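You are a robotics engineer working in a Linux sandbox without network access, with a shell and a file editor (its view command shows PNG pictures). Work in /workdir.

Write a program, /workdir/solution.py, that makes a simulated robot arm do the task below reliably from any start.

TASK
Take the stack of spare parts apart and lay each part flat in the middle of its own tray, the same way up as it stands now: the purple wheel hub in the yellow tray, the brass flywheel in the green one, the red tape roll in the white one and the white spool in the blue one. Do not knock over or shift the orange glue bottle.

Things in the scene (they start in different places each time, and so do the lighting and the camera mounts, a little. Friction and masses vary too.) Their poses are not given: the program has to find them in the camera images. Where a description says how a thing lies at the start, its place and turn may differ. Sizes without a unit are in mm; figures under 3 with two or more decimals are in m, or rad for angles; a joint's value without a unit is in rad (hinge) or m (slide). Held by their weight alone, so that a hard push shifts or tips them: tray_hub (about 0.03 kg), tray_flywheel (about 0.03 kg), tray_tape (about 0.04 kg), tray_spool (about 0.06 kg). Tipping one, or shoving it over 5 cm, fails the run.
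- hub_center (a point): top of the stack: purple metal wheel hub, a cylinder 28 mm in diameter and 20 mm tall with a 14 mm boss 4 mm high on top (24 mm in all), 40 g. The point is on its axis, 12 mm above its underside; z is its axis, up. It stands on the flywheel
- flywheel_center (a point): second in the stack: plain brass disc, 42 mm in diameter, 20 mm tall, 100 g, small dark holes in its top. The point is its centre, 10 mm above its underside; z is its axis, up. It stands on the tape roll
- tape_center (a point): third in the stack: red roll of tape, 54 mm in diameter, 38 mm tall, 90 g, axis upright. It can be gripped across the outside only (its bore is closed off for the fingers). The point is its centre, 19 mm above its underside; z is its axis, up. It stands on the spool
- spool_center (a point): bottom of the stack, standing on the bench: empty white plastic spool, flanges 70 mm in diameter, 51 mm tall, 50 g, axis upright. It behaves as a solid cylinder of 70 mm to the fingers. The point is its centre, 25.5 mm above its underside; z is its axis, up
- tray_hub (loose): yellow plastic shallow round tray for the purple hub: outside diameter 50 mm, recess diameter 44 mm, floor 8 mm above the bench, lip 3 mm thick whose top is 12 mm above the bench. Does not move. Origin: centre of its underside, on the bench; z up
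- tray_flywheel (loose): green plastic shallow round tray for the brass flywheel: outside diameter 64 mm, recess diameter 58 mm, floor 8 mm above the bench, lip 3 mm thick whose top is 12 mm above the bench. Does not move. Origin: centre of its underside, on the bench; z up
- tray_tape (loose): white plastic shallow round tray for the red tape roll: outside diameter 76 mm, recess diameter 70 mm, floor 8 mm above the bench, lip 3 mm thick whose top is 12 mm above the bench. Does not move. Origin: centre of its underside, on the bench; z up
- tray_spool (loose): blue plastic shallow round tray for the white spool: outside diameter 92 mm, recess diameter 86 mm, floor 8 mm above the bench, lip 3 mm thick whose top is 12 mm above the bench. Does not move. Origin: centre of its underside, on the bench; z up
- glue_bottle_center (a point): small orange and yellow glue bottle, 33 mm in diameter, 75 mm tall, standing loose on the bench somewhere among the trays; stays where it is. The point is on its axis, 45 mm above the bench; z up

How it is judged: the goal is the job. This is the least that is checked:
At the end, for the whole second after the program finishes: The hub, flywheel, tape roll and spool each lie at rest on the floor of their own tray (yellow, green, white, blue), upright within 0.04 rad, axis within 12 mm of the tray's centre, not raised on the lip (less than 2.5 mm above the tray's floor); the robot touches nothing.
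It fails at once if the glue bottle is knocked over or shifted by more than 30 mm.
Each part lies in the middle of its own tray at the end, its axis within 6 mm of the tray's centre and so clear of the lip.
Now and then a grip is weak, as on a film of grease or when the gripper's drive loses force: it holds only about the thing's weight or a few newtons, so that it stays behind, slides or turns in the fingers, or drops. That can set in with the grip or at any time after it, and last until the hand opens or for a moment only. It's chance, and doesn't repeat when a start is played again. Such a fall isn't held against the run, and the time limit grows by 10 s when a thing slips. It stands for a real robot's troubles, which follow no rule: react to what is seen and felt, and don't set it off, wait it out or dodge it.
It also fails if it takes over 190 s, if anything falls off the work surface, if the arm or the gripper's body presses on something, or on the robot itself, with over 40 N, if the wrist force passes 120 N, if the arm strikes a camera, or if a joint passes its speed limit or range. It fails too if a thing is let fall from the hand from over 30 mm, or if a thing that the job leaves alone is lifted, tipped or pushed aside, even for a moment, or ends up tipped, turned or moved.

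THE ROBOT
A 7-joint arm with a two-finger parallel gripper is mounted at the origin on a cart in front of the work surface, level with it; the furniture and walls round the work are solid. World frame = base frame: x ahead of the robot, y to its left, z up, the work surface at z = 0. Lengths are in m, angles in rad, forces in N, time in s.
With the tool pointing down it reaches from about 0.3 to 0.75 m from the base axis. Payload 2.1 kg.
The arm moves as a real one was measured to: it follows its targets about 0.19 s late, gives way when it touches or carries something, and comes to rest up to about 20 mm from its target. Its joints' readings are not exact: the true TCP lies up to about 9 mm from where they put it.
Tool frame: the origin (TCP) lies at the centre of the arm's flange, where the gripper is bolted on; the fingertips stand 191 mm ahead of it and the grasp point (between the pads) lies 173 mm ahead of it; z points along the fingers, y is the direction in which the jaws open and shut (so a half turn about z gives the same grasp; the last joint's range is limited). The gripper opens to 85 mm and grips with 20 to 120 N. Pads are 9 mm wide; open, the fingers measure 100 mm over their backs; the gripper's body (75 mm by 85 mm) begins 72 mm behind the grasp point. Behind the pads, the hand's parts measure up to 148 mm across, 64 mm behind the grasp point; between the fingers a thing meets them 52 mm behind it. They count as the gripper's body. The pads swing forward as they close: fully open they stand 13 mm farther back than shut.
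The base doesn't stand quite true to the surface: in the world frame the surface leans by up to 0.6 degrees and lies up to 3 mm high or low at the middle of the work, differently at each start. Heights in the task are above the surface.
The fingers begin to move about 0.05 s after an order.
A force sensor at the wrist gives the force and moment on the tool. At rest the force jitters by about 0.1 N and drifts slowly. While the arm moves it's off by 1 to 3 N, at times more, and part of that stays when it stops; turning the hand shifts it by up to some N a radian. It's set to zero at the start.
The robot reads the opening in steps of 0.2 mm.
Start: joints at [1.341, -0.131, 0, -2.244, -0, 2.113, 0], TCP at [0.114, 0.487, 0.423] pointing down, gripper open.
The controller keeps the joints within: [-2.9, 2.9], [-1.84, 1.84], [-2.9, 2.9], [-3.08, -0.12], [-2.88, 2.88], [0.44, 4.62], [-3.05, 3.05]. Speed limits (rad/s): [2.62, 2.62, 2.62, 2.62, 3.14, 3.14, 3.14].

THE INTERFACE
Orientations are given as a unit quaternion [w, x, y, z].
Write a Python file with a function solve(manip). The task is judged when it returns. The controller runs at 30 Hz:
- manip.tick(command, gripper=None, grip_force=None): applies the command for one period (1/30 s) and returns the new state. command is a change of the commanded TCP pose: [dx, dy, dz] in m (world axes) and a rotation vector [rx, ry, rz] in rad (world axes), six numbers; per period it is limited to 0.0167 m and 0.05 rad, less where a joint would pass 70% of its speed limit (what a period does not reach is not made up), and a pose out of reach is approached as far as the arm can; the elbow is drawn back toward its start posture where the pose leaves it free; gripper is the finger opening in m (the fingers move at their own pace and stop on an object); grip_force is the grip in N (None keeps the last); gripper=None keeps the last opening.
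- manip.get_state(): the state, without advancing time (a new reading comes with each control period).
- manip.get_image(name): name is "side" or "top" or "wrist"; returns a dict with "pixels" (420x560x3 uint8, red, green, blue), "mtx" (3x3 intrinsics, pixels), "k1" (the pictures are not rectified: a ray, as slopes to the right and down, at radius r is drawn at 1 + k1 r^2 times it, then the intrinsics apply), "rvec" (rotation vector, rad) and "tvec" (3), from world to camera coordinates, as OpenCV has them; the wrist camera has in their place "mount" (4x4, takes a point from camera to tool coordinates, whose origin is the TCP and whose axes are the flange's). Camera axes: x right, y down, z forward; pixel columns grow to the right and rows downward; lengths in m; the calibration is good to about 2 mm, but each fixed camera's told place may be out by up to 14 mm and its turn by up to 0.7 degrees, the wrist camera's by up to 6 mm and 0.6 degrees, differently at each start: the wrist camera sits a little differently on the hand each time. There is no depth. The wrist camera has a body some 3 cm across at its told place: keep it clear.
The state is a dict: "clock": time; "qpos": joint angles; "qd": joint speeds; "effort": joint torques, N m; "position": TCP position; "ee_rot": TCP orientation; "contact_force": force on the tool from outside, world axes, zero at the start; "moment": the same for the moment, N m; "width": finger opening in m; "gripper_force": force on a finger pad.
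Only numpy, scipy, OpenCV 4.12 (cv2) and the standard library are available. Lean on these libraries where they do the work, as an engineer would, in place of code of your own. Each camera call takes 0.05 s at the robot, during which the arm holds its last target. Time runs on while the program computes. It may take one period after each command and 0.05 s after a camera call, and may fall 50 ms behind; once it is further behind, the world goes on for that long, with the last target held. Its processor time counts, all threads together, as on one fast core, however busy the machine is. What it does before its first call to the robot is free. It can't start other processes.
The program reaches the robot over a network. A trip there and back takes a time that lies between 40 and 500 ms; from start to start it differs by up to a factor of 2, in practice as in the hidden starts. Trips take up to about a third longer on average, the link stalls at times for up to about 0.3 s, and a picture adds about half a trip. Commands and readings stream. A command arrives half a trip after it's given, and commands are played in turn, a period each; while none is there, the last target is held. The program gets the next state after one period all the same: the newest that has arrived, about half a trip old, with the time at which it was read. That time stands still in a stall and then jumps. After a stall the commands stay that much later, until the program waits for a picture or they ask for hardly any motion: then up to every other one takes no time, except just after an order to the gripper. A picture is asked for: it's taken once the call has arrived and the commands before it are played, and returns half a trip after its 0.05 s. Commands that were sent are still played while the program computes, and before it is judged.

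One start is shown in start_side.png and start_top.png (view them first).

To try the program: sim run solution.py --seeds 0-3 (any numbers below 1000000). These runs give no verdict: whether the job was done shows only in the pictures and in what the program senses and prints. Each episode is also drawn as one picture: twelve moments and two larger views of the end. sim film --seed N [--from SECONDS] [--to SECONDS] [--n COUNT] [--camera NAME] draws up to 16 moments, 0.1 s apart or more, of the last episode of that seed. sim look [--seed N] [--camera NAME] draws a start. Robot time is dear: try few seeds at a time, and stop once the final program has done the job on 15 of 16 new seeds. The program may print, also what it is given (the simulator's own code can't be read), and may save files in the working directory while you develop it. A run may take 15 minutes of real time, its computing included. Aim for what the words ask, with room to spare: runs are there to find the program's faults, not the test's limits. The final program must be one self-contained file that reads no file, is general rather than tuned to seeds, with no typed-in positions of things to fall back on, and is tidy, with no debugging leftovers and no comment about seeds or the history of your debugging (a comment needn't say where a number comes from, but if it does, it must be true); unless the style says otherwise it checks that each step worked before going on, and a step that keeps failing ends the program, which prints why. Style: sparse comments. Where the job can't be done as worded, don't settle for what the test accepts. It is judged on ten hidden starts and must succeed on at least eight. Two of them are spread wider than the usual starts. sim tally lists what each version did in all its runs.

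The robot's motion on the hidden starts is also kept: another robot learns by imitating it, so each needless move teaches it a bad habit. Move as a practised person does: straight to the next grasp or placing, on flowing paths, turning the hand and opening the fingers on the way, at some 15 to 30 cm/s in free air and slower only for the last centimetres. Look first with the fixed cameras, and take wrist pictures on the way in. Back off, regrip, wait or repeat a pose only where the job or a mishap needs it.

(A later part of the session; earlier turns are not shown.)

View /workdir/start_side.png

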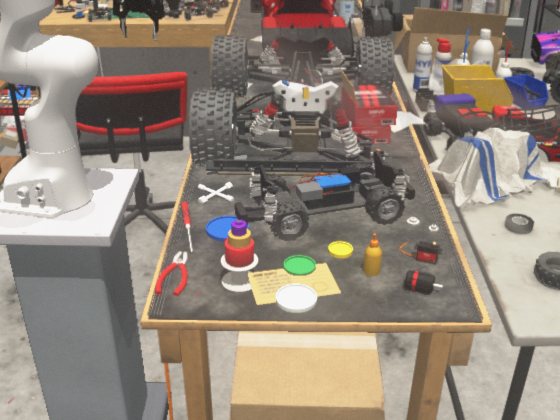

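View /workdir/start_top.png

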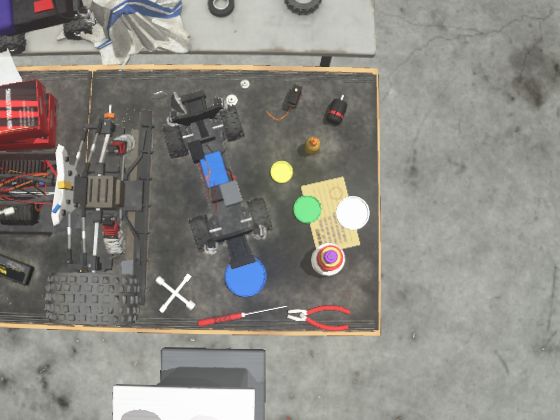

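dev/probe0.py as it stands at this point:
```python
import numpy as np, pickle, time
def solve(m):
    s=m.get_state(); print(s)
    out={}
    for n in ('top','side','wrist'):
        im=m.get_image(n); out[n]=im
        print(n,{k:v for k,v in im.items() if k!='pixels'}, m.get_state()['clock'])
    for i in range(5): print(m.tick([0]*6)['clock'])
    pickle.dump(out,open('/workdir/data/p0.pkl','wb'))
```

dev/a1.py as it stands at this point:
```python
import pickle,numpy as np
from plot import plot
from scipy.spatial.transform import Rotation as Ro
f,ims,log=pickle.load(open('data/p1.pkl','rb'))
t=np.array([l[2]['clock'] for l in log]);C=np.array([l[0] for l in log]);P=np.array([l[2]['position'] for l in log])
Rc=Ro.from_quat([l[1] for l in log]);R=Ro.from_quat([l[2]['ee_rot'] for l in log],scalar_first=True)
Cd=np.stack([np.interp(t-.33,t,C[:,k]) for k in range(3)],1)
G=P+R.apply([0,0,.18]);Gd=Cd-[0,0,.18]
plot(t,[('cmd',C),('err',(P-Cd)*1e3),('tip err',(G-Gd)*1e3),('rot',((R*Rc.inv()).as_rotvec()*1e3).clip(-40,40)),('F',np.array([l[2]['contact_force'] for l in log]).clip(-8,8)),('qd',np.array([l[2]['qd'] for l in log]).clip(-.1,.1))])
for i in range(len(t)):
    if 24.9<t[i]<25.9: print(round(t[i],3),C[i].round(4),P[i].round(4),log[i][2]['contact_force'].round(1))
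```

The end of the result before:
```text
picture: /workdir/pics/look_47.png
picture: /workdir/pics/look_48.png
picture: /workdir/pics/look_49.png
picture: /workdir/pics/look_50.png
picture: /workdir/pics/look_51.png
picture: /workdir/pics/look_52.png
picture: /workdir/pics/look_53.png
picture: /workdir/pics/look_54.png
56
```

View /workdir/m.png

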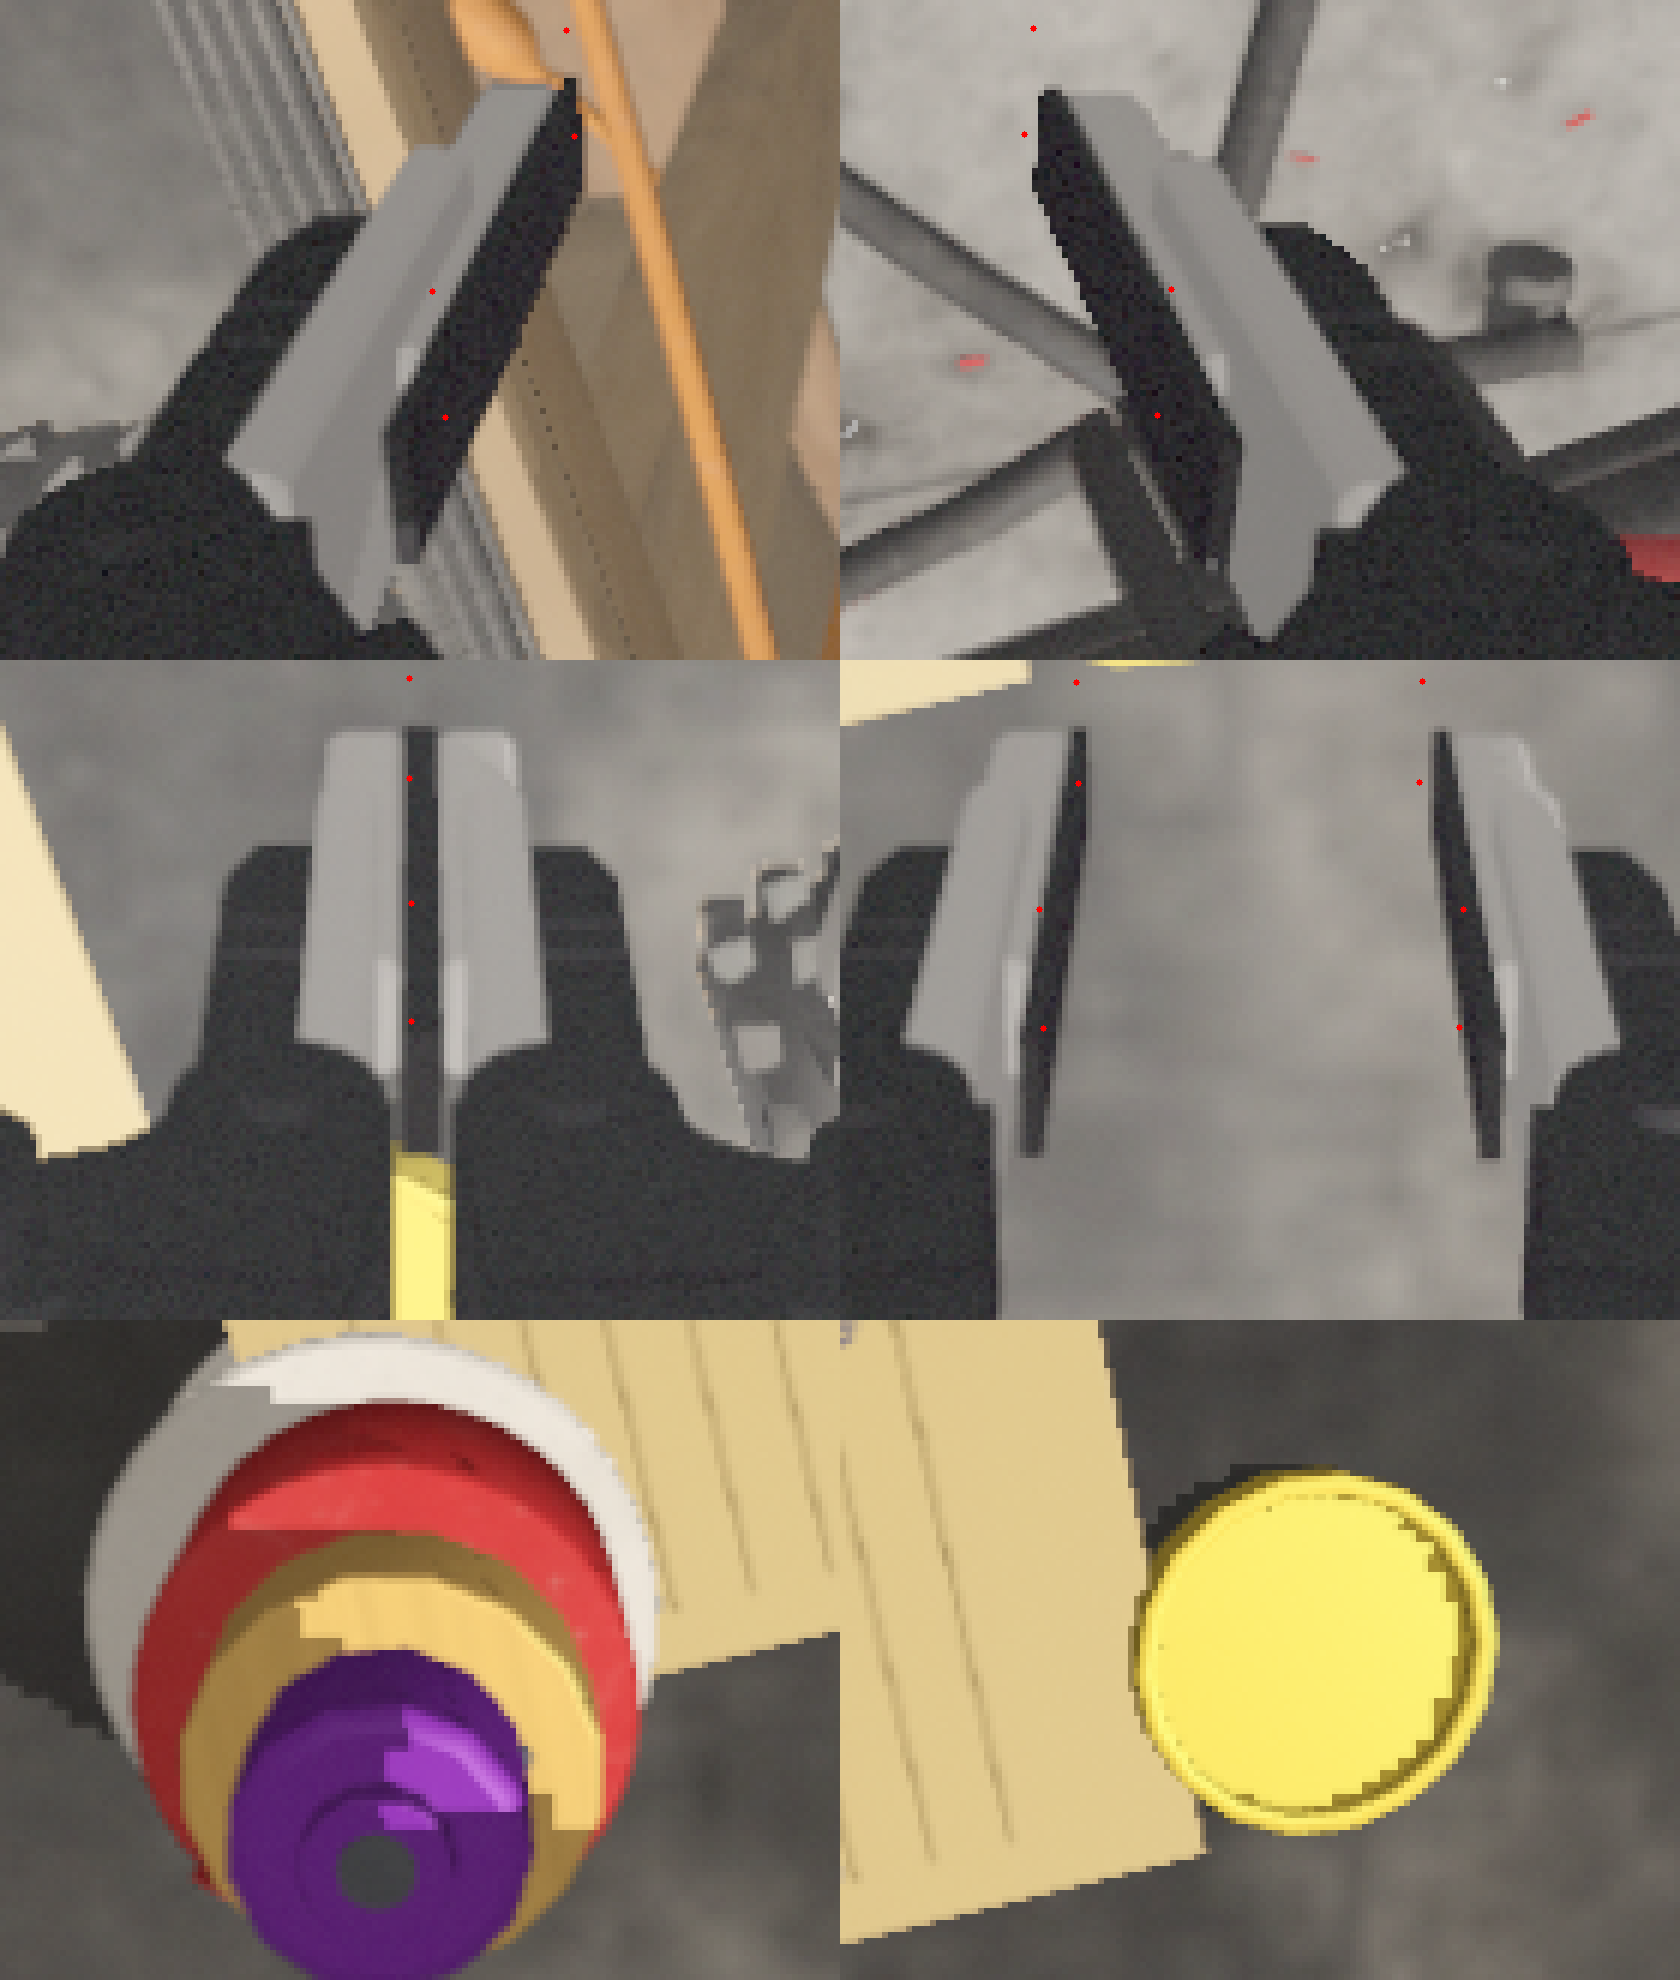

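```bash
cd /workdir; python3 -c "
import cv2,numpy as np
ims=[cv2.imread(f'pics/look_{i}.png') for i in range(17,47)]
ims=[cv2.resize(i[90:330,190:400],None,fx=1.5,fy=1.5) for i in ims]
cv2.imwrite('m.png',np.vstack([np.hstack(ims[i:i+6]) for i in range(0,30,6)]))
ims=[cv2.resize(cv2.imread(f'pics/look_{i}.png')[250:400,100:460],None,fx=2,fy=2) for i in range(47,55)]
cv2.imwrite('m2.png',np.vstack([np.hstack(ims[i:i+2]) for i in (0,2,4,6)]))
"
```

View /workdir/m.png

View /workdir/m2.png

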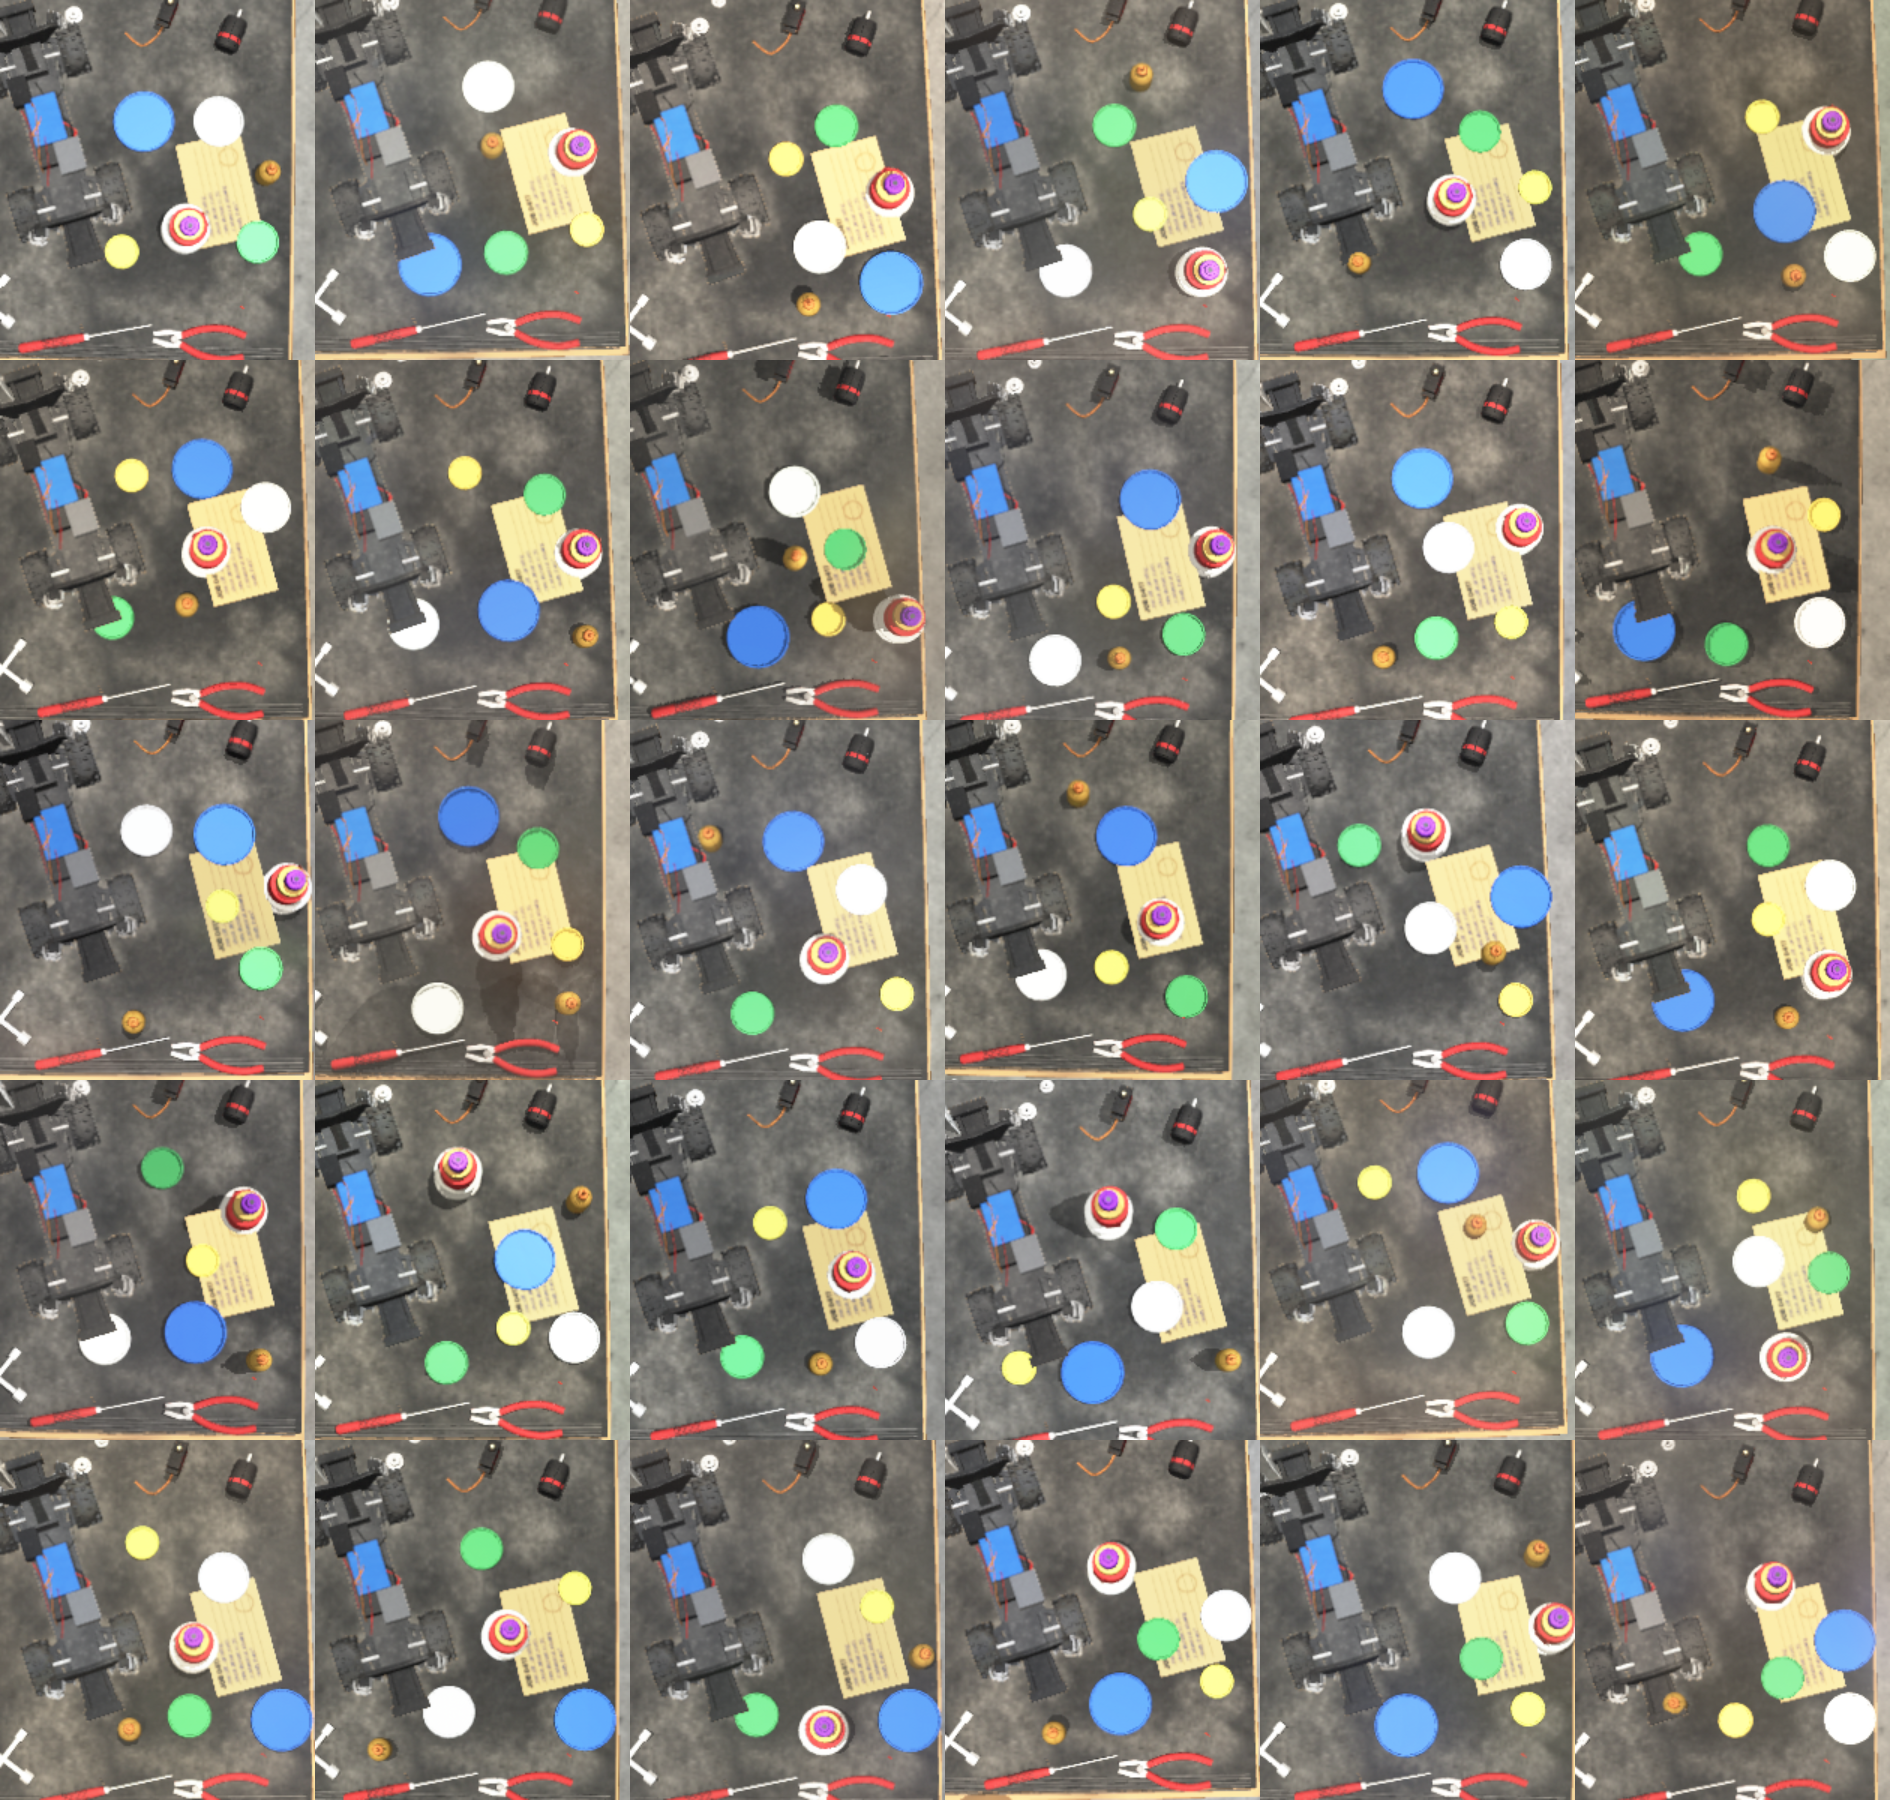

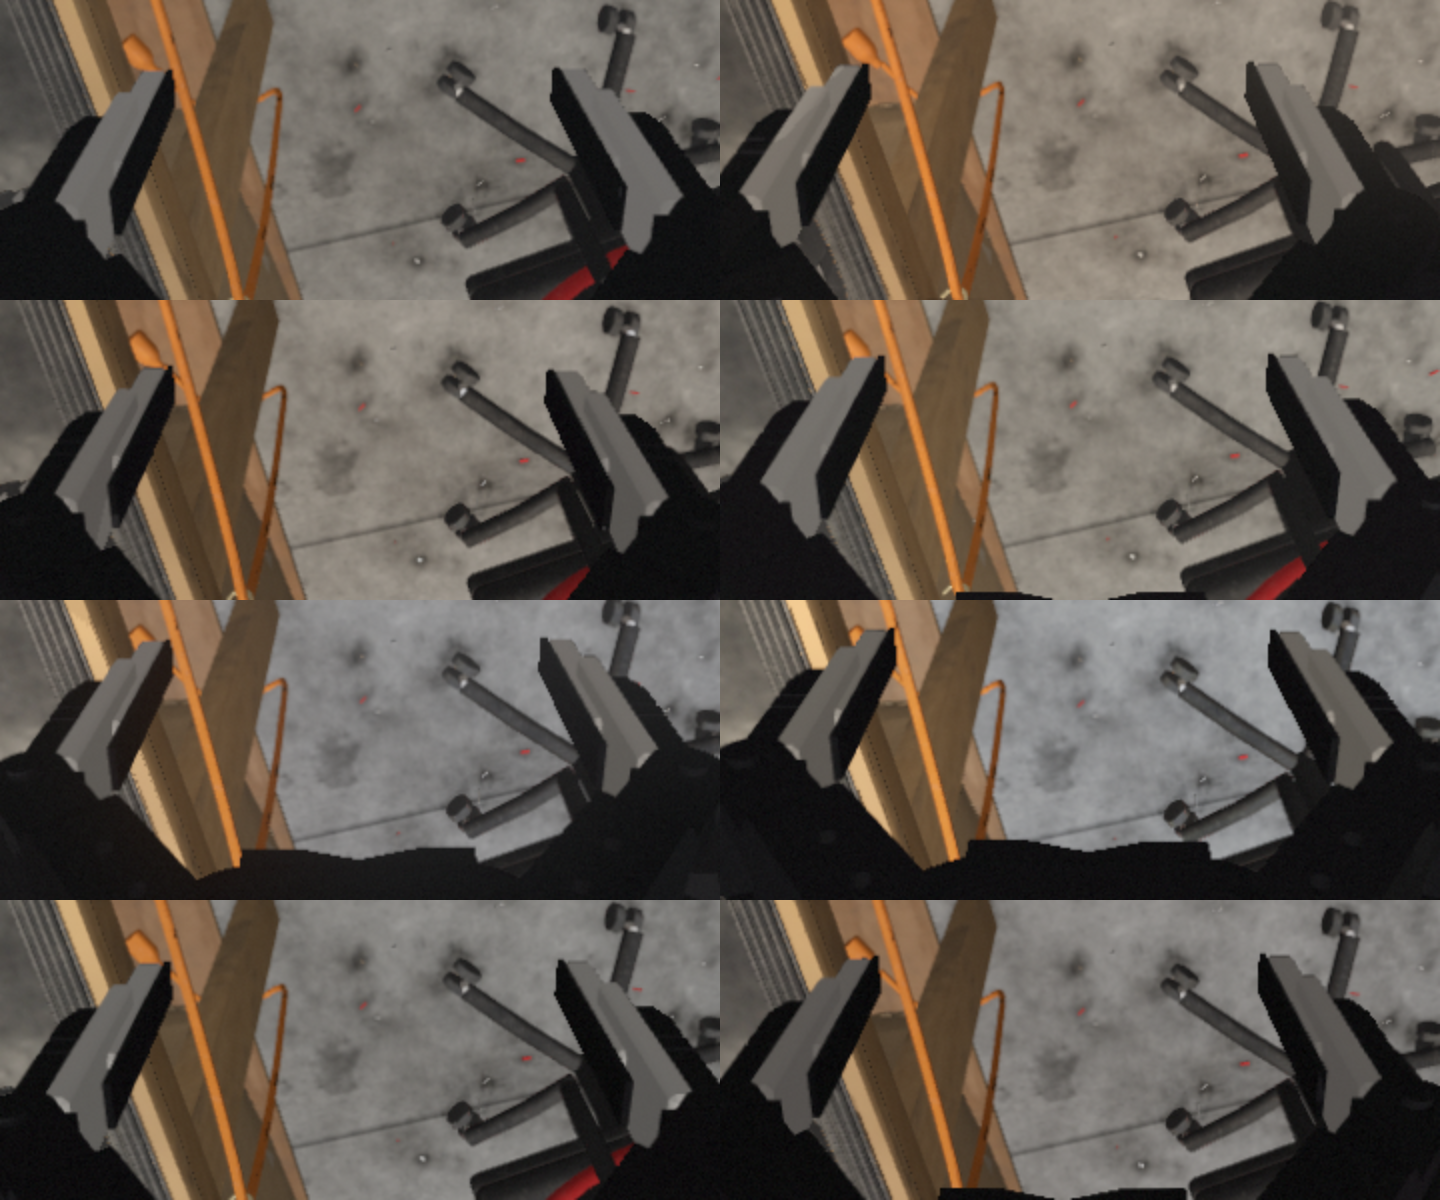

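```bash
cd /workdir; cat > dev/probe0.py <<'E'
import numpy as np, pickle, time
def solve(m):
    out={}
    for n in ('top','side','wrist'):
        out[n]=m.get_image(n)
    out['state']=m.get_state(); k=int(out['top']['pixels'].sum())
    print(k,out['state']['clock'],out['wrist']['mount'][:3,3],out['wrist']['mtx'][0,0])
    pickle.dump(out,open(f'/workdir/data/s_{k}.pkl','wb'))
E
sim run dev/probe0.py --seeds 15-26 | grep -v -e peaks -e drawn -e printed
```

```text
seed 15: ran (1.97 s)
    103899664 0.6083 [-0.08240107  0.00059136  0.01862899] 385.75690171340386
seed 16: ran (1.9 s)
    101970742 0.55 [-0.08240954  0.00058198  0.01862867] 385.75690171340386
seed 17: ran (2.21 s)
    95539868 0.825 [-0.08241174  0.00058182  0.01862939] 385.75690171340386
seed 18: ran (1.97 s)
    100405138 0.6167 [-0.08241162  0.00058747  0.01863134] 385.75690171340386
seed 19: ran (2.23 s)
    102581885 0.8417 [-0.0824193   0.00058924  0.01863474] 385.75690171340386
seed 20: ran (2.01 s)
    95608552 0.65 [-0.08240669  0.00058928  0.01863022] 385.75690171340386
seed 21: ran (1.91 s)
    103669295 0.5583 [-0.08241668  0.0005765   0.01862932] 385.75690171340386
seed 22: ran (1.91 s)
    107029701 0.5583 [-0.08242254  0.00058099  0.01863301] 385.75690171340386
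seed 23: ran (2.18 s)
    92668285 0.8 [-0.08240526  0.00058175  0.01862707] 385.75690171340386
seed 24: ran (1.97 s)
    95730674 0.6167 [-0.08241974  0.0005897   0.01863506] 385.75690171340386
seed 25: ran (2.26 s)
    103805117 0.8667 [-0.08242101  0.00059277  0.01863662] 385.75690171340386
seed 26: ran (2.1 s)
    104676740 0.7333 [-0.08240573  0.00059465  0.0186318 ] 385.75690171340386
12 run
```

```bash
cd /workdir; cat > dev/vision.py <<'E'
"""Unstack four round parts and lay each in the middle of its own tray."""
from collections import namedtuple

import cv2
import numpy as np
from scipy.spatial.transform import Rotation

cv2.setNumThreads(1)

UP = np.array([0.0, 0.0, 1.0])

Shape = namedtuple("Shape", "colour radius height")
SHAPES = {
    "hub": Shape("purple", 0.014, 0.020),
    "flywheel": Shape("brass", 0.021, 0.020),
    "tape": Shape("red", 0.027, 0.038),
    "spool": Shape("white", 0.035, 0.051),
    "hub tray": Shape("yellow", 0.025, 0.012),
    "flywheel tray": Shape("green", 0.032, 0.012),
    "tape tray": Shape("white", 0.038, 0.012),
    "spool tray": Shape("blue", 0.046, 0.012),
    "bottle": Shape("orange", 0.0165, 0.050),
}
PARTS = ["hub", "flywheel", "tape", "spool"]
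TRAYS = [part + " tray" for part in PARTS]

# Hue, its tolerance (degrees) and the least saturation.
HUES = {
    "purple": (282, 25, 0.30),
    "brass": (42, 11, 0.42),
    "red": (0, 14, 0.40),
    "yellow": (58, 8, 0.30),
    "green": (135, 30, 0.20),
    "blue": (213, 17, 0.33),
    "orange": (33, 12, 0.56),
}


def ramp(x, middle, width):
    return np.clip((x - middle) / width + 0.5, 0.0, 1.0)


def unit(v):
    return v / (np.linalg.norm(v, axis=-1, keepdims=True) + 1e-12)


def likeness(rgb, colour):
    """How well each pixel matches a colour, from 0 to 1."""
    hue, sat, val = cv2.split(cv2.cvtColor(rgb, cv2.COLOR_RGB2HSV))
    if colour == "black":
        return 1 - ramp(val, 0.17, 0.12)
    if colour == "white":
        return (1 - ramp(sat, 0.22, 0.12)) * ramp(val, 0.60, 0.45)
    middle, tolerance, least = HUES[colour]
    off = np.abs((hue - middle + 180) % 360 - 180)
    return (1 - ramp(off, tolerance, 6)) * ramp(sat, least, 0.16) * ramp(val, 0.14, 0.08)


def cylinder(name, base, axis=UP):
    shape = SHAPES[name]
    u = unit(np.cross(axis, np.eye(3)[np.argmin(np.abs(axis))]))
    angles = np.linspace(0, 2 * np.pi, 48, endpoint=False)[:, None]
    rim = base + shape.radius * (np.cos(angles) * u + np.sin(angles) * np.cross(axis, u))
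    return np.vstack([rim, rim + shape.height * axis])


def tip_reach(width):
    """Distance from flange to fingertips, which swing forward as they close."""
    return 0.1338 + np.sqrt(0.0575 ** 2 - (width / 2 - 0.0057) ** 2)


PAD = [0.0045, 0.0, 0.0012, 0.038]


def pads(width):
    tip = tip_reach(width)
    return [np.array([[x, side * (width / 2 + y), tip - z]
                      for x in (-PAD[0], PAD[0]) for y in (PAD[1], PAD[2]) for z in (0, PAD[3])])
            for side in (-1, 1)]


Fit = namedtuple("Fit", "shift turn cov support")


class View:
    """A picture and the pose of its camera in some frame."""

    def __init__(self, image, rot, pos):
        self.image, self.rot, self.pos = image, rot, pos
        self.rgb = image["pixels"].astype(np.float32) / 255
        self.rvec, self.tvec = rot.inv().as_rotvec(), -rot.inv().apply(pos)
        self.lens = image["mtx"], np.array([image["k1"], 0, 0, 0])

    @classmethod
    def fixed(cls, image):
        rot = Rotation.from_rotvec(image["rvec"]).inv()
        return cls(image, rot, -rot.apply(image["tvec"]))

    def project(self, points):
        return cv2.projectPoints(points, self.rvec, self.tvec, *self.lens)[0][:, 0]

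    def onto_plane(self, pixels, z):
        slopes = cv2.undistortPoints(np.array(pixels, float).reshape(-1, 1, 2), *self.lens)[:, 0]
        rays = self.rot.apply(np.c_[slopes, np.ones(len(slopes))])
        return self.pos + rays * (z - self.pos[2]) / rays[:, 2:]

    def inside(self, pixels, border=0):
        return ((pixels >= border) & (pixels < np.array(self.rgb.shape[1::-1]) - border)).all(-1)

    def outline(self, body, count):
        """Points spread along the silhouette of a convex body, and their outward normals in the picture."""
        pixels = self.project(body)
        ring = cv2.convexHull(pixels.astype(np.float32), returnPoints=False)[:, 0]
        ring = np.r_[ring, ring[0]]
        steps = np.diff(pixels[ring], axis=0)
        along = np.r_[0, np.cumsum(np.linalg.norm(steps, axis=1))]
        marks = (np.arange(count) + 0.5) / count * along[-1]
        points = np.stack([np.interp(marks, along, c) for c in body[ring].T], 1)
        return points, unit(steps[np.searchsorted(along, marks) - 1])[:, ::-1] * [1, -1]

    def mask(self, bodies):
        mask = np.zeros(self.rgb.shape[:2], np.uint8)
        for body in bodies:
            hull = cv2.convexHull(np.rint(self.project(body) * 8).clip(-4e4, 4e4).astype(np.int32))
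            cv2.fillConvexPoly(mask, hull, 1, shift=3)
        return mask

    def match(self, bodies, colour, reach, hidden=None):
        """Score of the silhouette at each shift of up to reach pixels."""
        mask = self.mask(bodies)
        x, y, w, h = cv2.boundingRect(mask)
        if w * h == 0:
            return np.zeros((2 * reach + 1,) * 2, np.float32)

        def crop(picture, border):
            size = (w + 2 * border, h + 2 * border)
            return cv2.warpAffine(picture, np.float32([[1, 0, border - x], [0, 1, border - y]]), size,
                                  flags=cv2.INTER_NEAREST)

        mask = crop(mask, 5)
        disc = cv2.getStructuringElement(cv2.MORPH_ELLIPSE, (9, 9))
        inner, outer = mask - cv2.erode(mask, disc), cv2.dilate(mask, disc) - mask
        template = (inner / inner.sum() - outer / outer.sum()).astype(np.float32)
        return cv2.matchTemplate(likeness(crop(self.rgb, 5 + reach), colour), template, cv2.TM_CCORR)

    def edges(self, pixels, normals, colour, span):
        """Distance along each normal to where the colour ends, and how clear that edge is."""
        steps = np.arange(-span - 2, span + 2.1, 0.5)
        where = (pixels[:, None] + normals[:, None] * steps[:, None]).astype(np.float32)
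        rgb = cv2.remap(self.rgb, where, None, cv2.INTER_LINEAR)
        like = likeness(rgb, colour)
        contrast = np.linalg.norm(rgb[:, 3:-5] - rgb[:, 5:-3], axis=2)
        drop = np.maximum(like[:, :-8], like[:, 1:-7]) - np.maximum(like[:, 7:-1], like[:, 8:])
        score = np.minimum(drop, 0.5) * np.sqrt(contrast) * (1 - 0.3 * (steps[4:-4] / span) ** 2)
        best = score.argmax(1)
        rows = np.arange(len(best))
        profile = rgb[rows[:, None], best[:, None] + np.arange(1, 8)]
        jump = profile[:, 0] - profile[:, -1]
        share = np.einsum("ijk,ik->ij", profile - profile[:, -1:], jump) / ((jump ** 2).sum(1)[:, None] + 1e-6)
        offset = steps[best + 1] + np.trapezoid(share.clip(0, 1), dx=0.5)
        return offset, (score[rows, best] > 0.04) & self.inside(pixels, span + 2)

    def fit(self, bodies, colour, reach=0, sigma=0.01, sigma_turn=1e-5, occluders=(), pivot=None):
        """Rigid move that lays the silhouettes of the bodies on the edges of a colour."""
        pivot = np.vstack(bodies).mean(0) if pivot is None else pivot
        hidden = cv2.dilate(self.mask(occluders), np.ones((5, 5), np.uint8))
        prior = np.diag(1 / np.r_[np.broadcast_to(sigma, 3), np.broadcast_to(sigma_turn, 3)] ** 2)
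        move = np.zeros(6)
        if reach:
            found = np.array(cv2.minMaxLoc(self.match(bodies, colour, reach))[3]) - reach
            depth = self.rot.inv().apply(pivot - self.pos)[2]
            move[:3] = self.rot.apply(np.r_[found * depth / self.lens[0][0, 0], 0])
        for span, scale in ((5, 2.0), (3, 1.0), (2, 0.7)):
            turn = Rotation.from_rotvec(move[3:])
            outlines = [self.outline(turn.apply(body - pivot) + pivot + move[:3], 90) for body in bodies]
            points, normals = map(np.vstack, zip(*outlines))
            pixels, slopes = cv2.projectPoints(points, self.rvec, self.tvec, *self.lens)
            pixels = pixels[:, 0]
            offset, clear = self.edges(pixels, normals, colour, span)
            cols, rows = np.where(clear[:, None], pixels, 0).astype(int).T
            clear &= hidden[rows, cols] == 0
            push = self.rot.apply(np.einsum("ij,ijk->ik", normals, slopes[:, 3:6].reshape(-1, 2, 3)))
            jac = np.c_[push, np.cross(points - pivot - move[:3], push)]
            step = np.zeros(6)
            for _ in range(6):
                weight = 0.5 * clear / (1 + ((offset - jac @ step) / scale) ** 2) ** 2
                info = jac.T @ (jac * weight[:, None]) + prior
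                step = np.linalg.solve(info, jac.T @ (weight * offset) - prior @ move)
            move += step
        good = clear & (np.abs(offset - jac @ step) < 0.8)
        self.dbg = pixels, normals, offset, clear, good
        return Fit(move[:3], Rotation.from_rotvec(move[3:]), np.linalg.inv(info)[:3, :3], good.mean())
E
cat > dev/t_pad.py <<'E'
import glob,pickle,numpy as np,cv2,time
import vision as V
from vision import *
S=[pickle.load(open(f,'rb')) for f in sorted(glob.glob('data/s_*'))]
items=[(s['wrist'],s['state']['width']) for s in S]
f,ims,log=pickle.load(open('data/p1.pkl','rb'))
items2=[(i[0],i[2]['width']) for i in ims[:8]]
def run(items,show=False):
    out=[];tiles=[]
    for im,w in items:
        M=im['mount'];v=View(im,Rotation.from_matrix(M[:3,:3]),M[:3,3]);t=time.time()
        f=v.fit(pads(w),'black',25,.004,.005,pivot=np.array([0,0,.175]))
        out.append(np.r_[f.shift*1e3,f.turn.as_rotvec()*1e3,f.support,time.time()-t])
        I=cv2.resize(im['pixels'][260:380,120:440,::-1],None,fx=3,fy=3,interpolation=0)
        p,n,o,c,g=v.dbg
        for a,gg in zip(p,g): cv2.circle(I,tuple(((a-[120,260]+.5)*3).astype(int)),1,(0,255,0) if gg else (0,0,255),-1)
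        tiles.append(I)
    if show: cv2.imwrite('m.png',np.vstack([np.hstack(tiles[i:i+2]) for i in (0,2,4,6)]))
    return np.array(out)
np.set_printoptions(precision=2,suppress=True,linewidth=150)
o=run(items,True);print(o,o.mean(0),o.std(0),sep='\n');print(run(items2))
for k,vals in enumerate([(4,4.25,4.5,4.75,5),(-.3,0,.3),(.8,1,1.2,1.5),(35,36,37,38,39)]):
    old=V.PAD[k]
    for x in vals: V.PAD[k]=x/1e3;print(k,x,run(items).mean(0))
    V.PAD[k]=old
E
python3 dev/t_pad.py
```

View /workdir/m.png

```text
[[ 2.87 -0.61 -5.48  1.18  0.27  0.71  0.76  0.04]
 [ 2.58  1.13 -4.42  2.12  0.97  0.59  0.81  0.02]
 [ 0.93  3.45 -1.95  0.08 -0.49 -0.01  0.44  0.02]
 [-2.4  -0.15 -2.62  2.74  0.23  0.17  0.81  0.01]
 [ 2.11  3.97 -2.02 -3.21 -0.31 -1.79  0.8   0.01]
 [-1.32  5.67 -5.11 -1.11  1.4  -0.25  0.81  0.01]
 [ 4.12  1.61 -3.2  -1.12  0.96  0.23  0.85  0.01]
 [ 1.63 -0.72  0.37  0.1  -0.69 -0.6   0.79  0.01]
 [ 0.88 -0.39 -6.25  2.28  1.42  0.61  0.77  0.01]
 [-4.08  1.18 -4.75  3.22  0.1   2.2   0.8   0.02]
 [-0.64 -0.04 -3.73 -1.15  0.7  -1.24  0.84  0.01]
 [-5.05  4.72  0.43 -2.27 -0.61 -1.23  0.85  0.02]]
[ 0.14  1.65 -3.23  0.24  0.33 -0.05  0.78  0.02]
[2.75 2.15 2.07 1.99 0.73 1.03 0.1  0.01]
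[[ 3.93 -0.65 -0.61  2.74  0.04  1.06  0.77  0.02]
 [ 3.97 -0.69 -0.65  3.8   0.23  1.65  0.86  0.02]
 [ 3.97 -0.68 -0.73  3.62  0.17  1.53  0.86  0.02]
 [ 3.97 -0.69 -0.64  3.93  0.2   1.85  0.86  0.02]
 [ 3.97 -0.69 -0.65  3.94  0.21  1.66  0.86  0.02]
 [ 3.76 -0.73 -1.27  3.03 -0.01  1.66  0.85  0.01]
 [ 3.69 -0.75 -1.39  3.34 -0.08  1.49  0.84  0.01]
 [ 3.29 -0.75 -2.3   2.96 -0.08  0.85  0.85  0.01]]
0 4 [-0.23  1.62 -3.06  0.05  0.2   0.17  0.52  0.02]
0 4.25 [ 0.05  1.64 -3.07 -0.19  0.21  0.    0.75  0.02]
0 4.5 [ 0.14  1.65 -3.23  0.24  0.33 -0.05  0.78  0.02]
0 4.75 [ 0.51  1.51 -3.46  0.6   0.01  0.18  0.76  0.02]
0 5 [ 0.79  1.47 -3.3   0.78 -0.1   0.42  0.63  0.02]
1 -0.3 [ 0.25  1.5  -3.91  0.54 -0.25  0.22  0.76  0.02]
1 0 [ 0.14  1.65 -3.23  0.24  0.33 -0.05  0.78  0.02]
1 0.3 [ 0.35  1.64 -2.13 -0.37  0.31 -0.16  0.71  0.02]
2 0.8 [-0.33  1.62 -3.1  -0.35  0.31 -0.19  0.64  0.02]
2 1 [-0.08  1.64 -3.18 -0.14  0.41 -0.14  0.76  0.02]
2 1.2 [ 0.14  1.65 -3.23  0.24  0.33 -0.05  0.78  0.02]
2 1.5 [ 0.76  1.52 -3.24  0.75 -0.24  0.24  0.77  0.02]
3 35 [ 0.14  1.65 -3.21  0.3   0.19  0.1   0.77  0.01]
3 36 [ 0.14  1.65 -3.17  0.24  0.26 -0.04  0.77  0.02]
3 37 [ 0.13  1.65 -3.25  0.32  0.27 -0.04  0.77  0.02]
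3 38 [ 0.14  1.65 -3.23  0.24  0.33 -0.05  0.78  0.02]
3 39 [ 0.14  1.64 -3.6   0.29  0.34  0.13  0.78  0.02]
```

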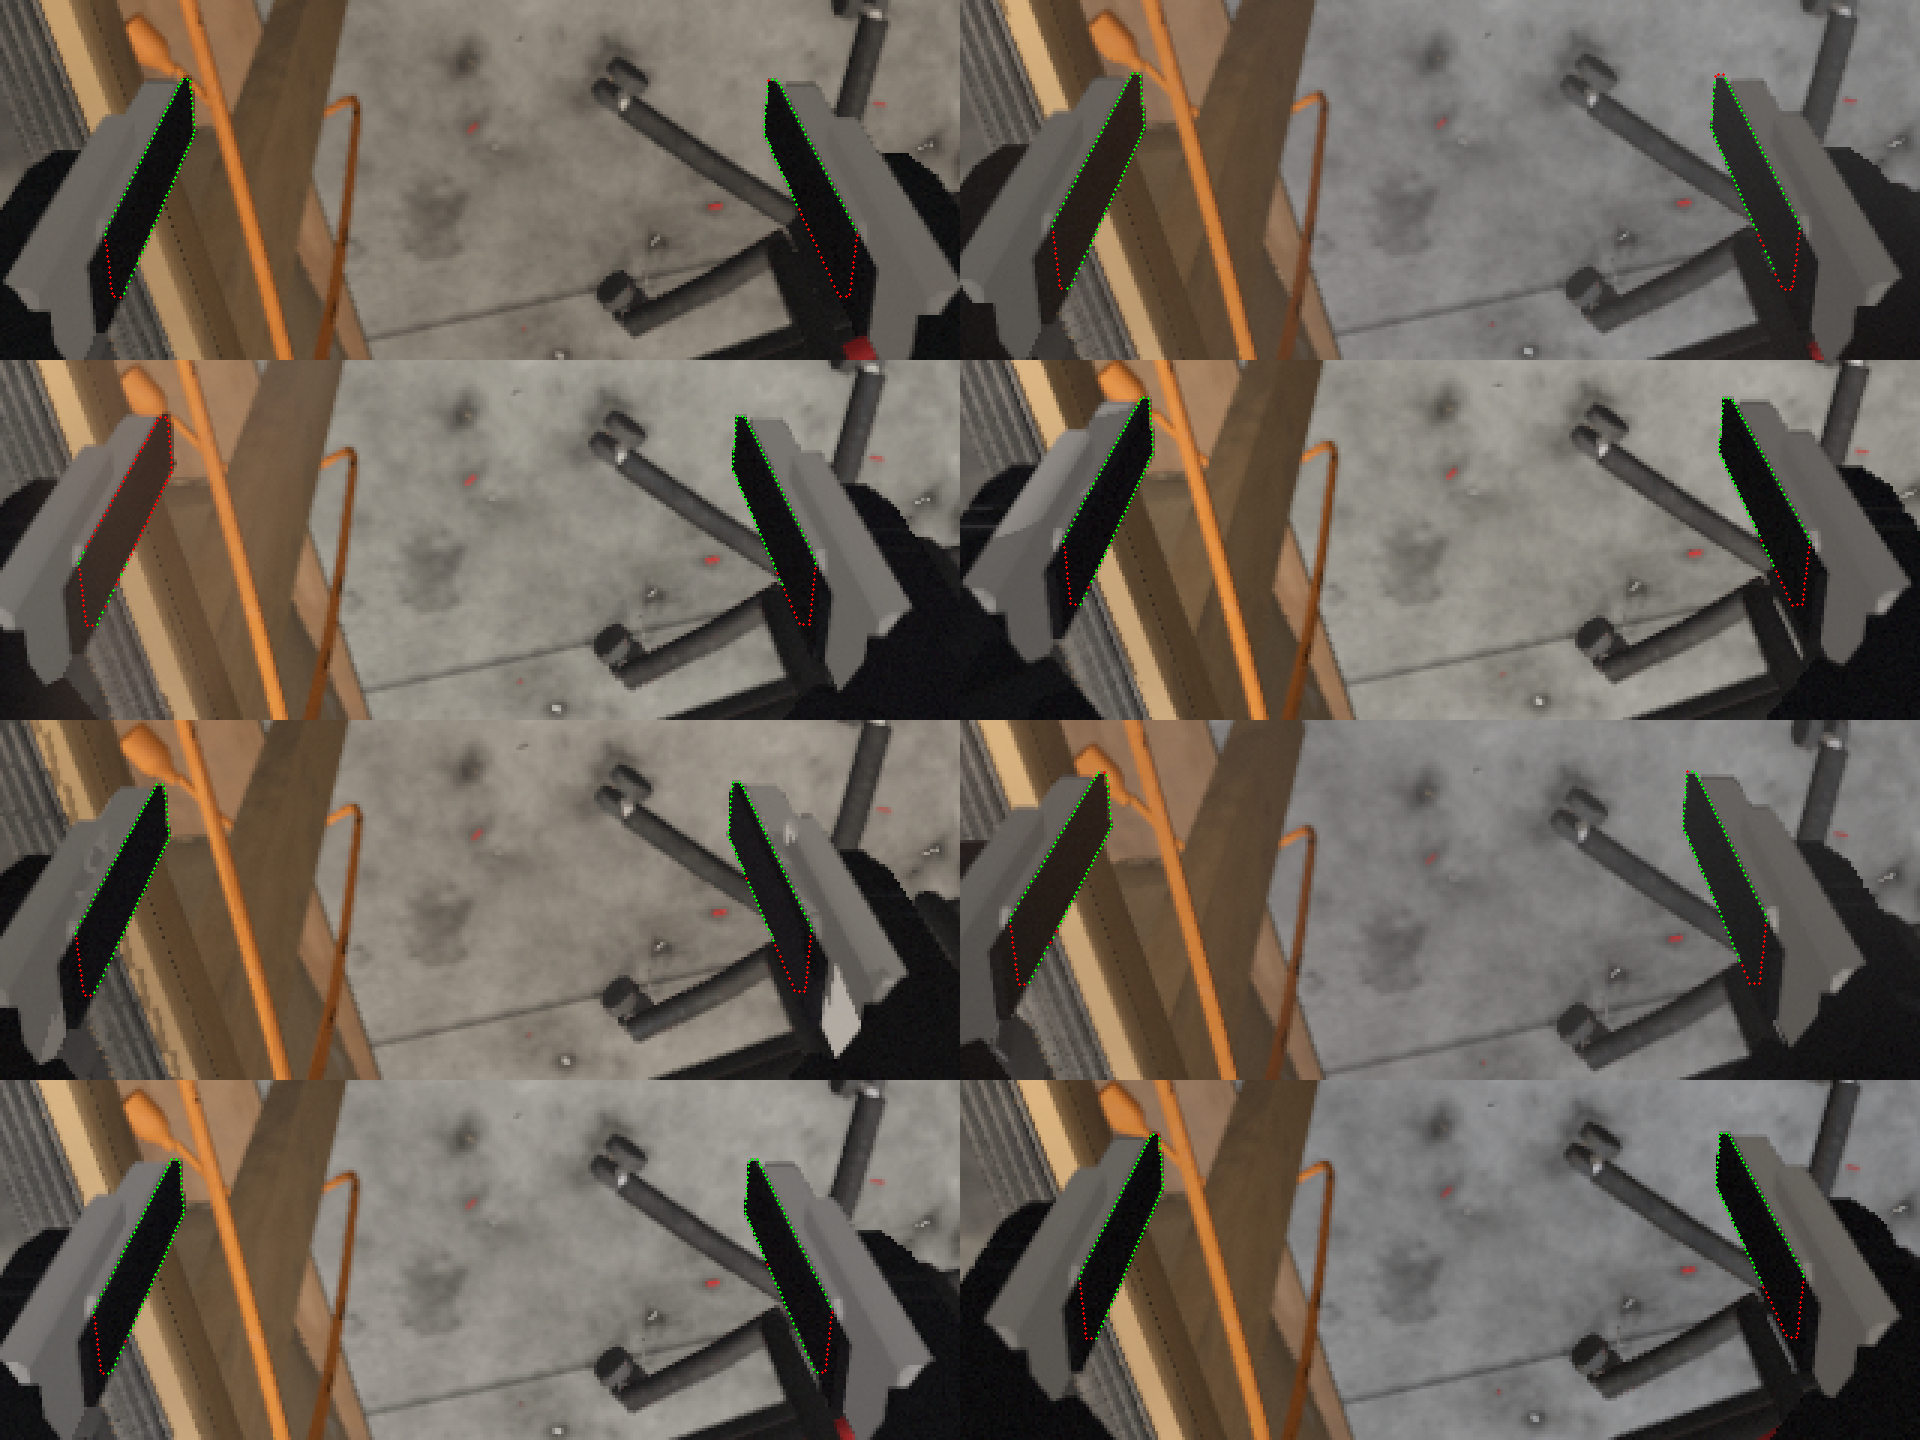

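```bash
cd /workdir; sed -i 's/return 1 - ramp(val, 0.17, 0.12)/return 1 - ramp(val, 0.25, 0.36)/' dev/vision.py; cat > dev/t_pad2.py <<'E'
exec(open('dev/t_pad.py').read().split("np.set_print")[0])
np.set_printoptions(precision=2,suppress=True,linewidth=150)
V.PAD[3]=.046
for k,vals in [(3,(43,44,45,46,47,48)),(1,(0,.1,.2,.3,.4)),(2,(1.1,1.2,1.3,1.4,1.5,1.6)),(0,(4.2,4.35,4.5,4.65))]:
    best=[]
    for x in vals:
        V.PAD[k]=x/1e3;a=run(items);b=run(items2)[[1,5,6,7]];print(k,x,a.mean(0)[:7],a[:,6].min(),b[:,2],b[:,6].mean());best.append(a[:,6].mean()+b[:,6].mean()-.05*b[:,2].std())
    V.PAD[k]=vals[np.argmax(best)]/1e3
print(V.PAD);print(run(items,True),run(items2),sep='\n')
E
python3 dev/t_pad2.py
```

```text
3 43 [ 0.12  1.65 -3.96  0.44  0.25 -0.19  0.81] 0.7555555555555555 [-2.4  -2.69 -2.59 -3.09] 0.9638888888888889
3 44 [ 0.11  1.64 -3.64  0.23  0.32  0.4   0.89] 0.7333333333333333 [-1.29 -1.71 -1.68 -2.24] 0.9986111111111111
3 45 [ 0.13  1.62 -2.99  0.17  0.53  1.07  0.92] 0.8722222222222222 [-0.5  -0.92 -0.9  -1.34] 0.9930555555555556
3 46 [ 0.13  1.62 -2.09  0.22  0.47  0.9   0.87] 0.8388888888888889 [ 0.37  0.03  0.08 -0.45] 0.9666666666666667
3 47 [ 0.12  1.62 -1.05  0.29  0.31  1.05  0.81] 0.7555555555555555 [1.39 1.02 0.94 0.57] 0.9361111111111111
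3 48 [ 0.12  1.62 -0.29  0.24  0.31  1.14  0.78] 0.7444444444444445 [-0.49  2.05  1.91  1.42] 0.8916666666666666
1 0 [ 0.13  1.62 -2.99  0.17  0.53  1.07  0.92] 0.8722222222222222 [-0.5  -0.92 -0.9  -1.34] 0.9930555555555556
1 0.1 [ 0.2   1.63 -2.93 -0.02  0.64  0.62  0.91] 0.8722222222222222 [-0.43 -0.82 -0.74 -1.11] 0.9944444444444445
1 0.2 [ 0.25  1.62 -2.93 -0.17  0.68  0.51  0.89] 0.85 [-0.41 -0.73 -0.62 -0.84] 0.9888888888888889
1 0.3 [ 0.28  1.62 -2.94 -0.25  0.63  0.29  0.83] 0.7333333333333333 [-0.44 -0.72 -0.56 -0.69] 0.9152777777777779
1 0.4 [ 0.27  1.61 -2.94  0.01  0.55  0.21  0.69] 0.5833333333333334 [-0.44 -0.75 -0.64 -0.86] 0.7791666666666666
2 1.1 [ 0.01  1.62 -3.22 -0.06  0.66  0.77  0.91] 0.8722222222222222 [-0.71 -1.23 -1.33 -1.91] 0.9902777777777778
2 1.2 [ 0.13  1.62 -2.99  0.17  0.53  1.07  0.92] 0.8722222222222222 [-0.5  -0.92 -0.9  -1.34] 0.9930555555555556
2 1.3 [ 0.24  1.62 -2.77  0.42  0.36  1.31  0.92] 0.8777777777777778 [-0.28 -0.62 -0.45 -0.86] 0.9986111111111111
2 1.4 [ 0.36  1.62 -2.55  0.62  0.16  1.5   0.92] 0.8777777777777778 [-0.05 -0.3  -0.05 -0.34] 1.0
2 1.5 [ 0.49  1.62 -2.32  0.8  -0.05  1.68  0.91] 0.8611111111111112 [0.19 0.06 0.39 0.2 ] 0.9958333333333333
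2 1.6 [ 0.63  1.62 -2.07  0.83 -0.21  1.73  0.88] 0.8222222222222222 [0.47 0.44 0.9  0.77] 0.9736111111111111
0 4.2 [ 0.27  1.63 -2.57 -0.18  0.28  0.55  0.91] 0.8777777777777778 [-0.11 -0.36 -0.19 -0.65] 0.9930555555555556
0 4.35 [ 0.32  1.62 -2.56  0.27  0.3   1.1   0.92] 0.8722222222222222 [-0.11 -0.33 -0.13 -0.44] 1.0
0 4.5 [ 0.36  1.62 -2.55  0.62  0.16  1.5   0.92] 0.8777777777777778 [-0.05 -0.3  -0.05 -0.34] 1.0
0 4.65 [ 0.43  1.62 -2.55  0.68 -0.08  1.72  0.89] 0.85 [-0.02 -0.18  0.04 -0.13] 0.9875
[0.0045, 0.0, 0.0014, 0.045]
[[ 3.12 -0.68 -4.92  1.15 -0.17  3.76  0.88  0.02]
 [ 2.83  1.12 -4.03  2.85  0.56  1.59  0.91  0.02]
 [ 1.12  3.35 -0.66  0.56 -1.32  3.94  0.92  0.02]
 [-2.17 -0.13 -2.14  3.83  0.1   0.15  0.92  0.02]
 [ 2.35  3.93 -1.22 -2.52 -0.4  -0.05  0.88  0.02]
 [-1.1   5.64 -4.54 -0.83  1.88  1.27  0.92  0.02]
 [ 4.33  1.55 -2.48 -2.19  0.78  3.07  0.97  0.02]
 [ 1.89 -0.71  1.21  1.4  -1.25 -1.01  0.93  0.02]
 [ 1.11 -0.44 -5.7   2.56  1.29  2.47  0.88  0.02]
 [-3.86  1.14 -4.44  3.36 -0.15  3.86  0.91  0.02]
 [-0.46 -0.09 -3.07 -1.17  1.41  0.04  0.96  0.02]
 [-4.83  4.71  1.38 -1.52 -0.8  -1.15  0.95  0.02]]
[[ 4.17 -0.7  -0.02  3.14 -0.37  3.14  0.88  0.02]
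 [ 4.18 -0.72 -0.05  3.81  0.12  3.03  1.    0.02]
 [ 4.18 -0.72 -0.06  3.69  0.01  3.08  0.99  0.02]
 [ 4.18 -0.73 -0.08  3.86  0.1   3.16  1.    0.02]
 [ 4.18 -0.72 -0.02  3.82  0.22  2.89  1.    0.02]
 [ 4.08 -0.73 -0.3   3.39  0.18  1.55  1.    0.01]
 [ 4.22 -0.75 -0.05  3.52  0.07  1.56  1.    0.01]
 [ 4.   -0.75 -0.34  3.7   0.36  0.8   1.    0.01]]
```

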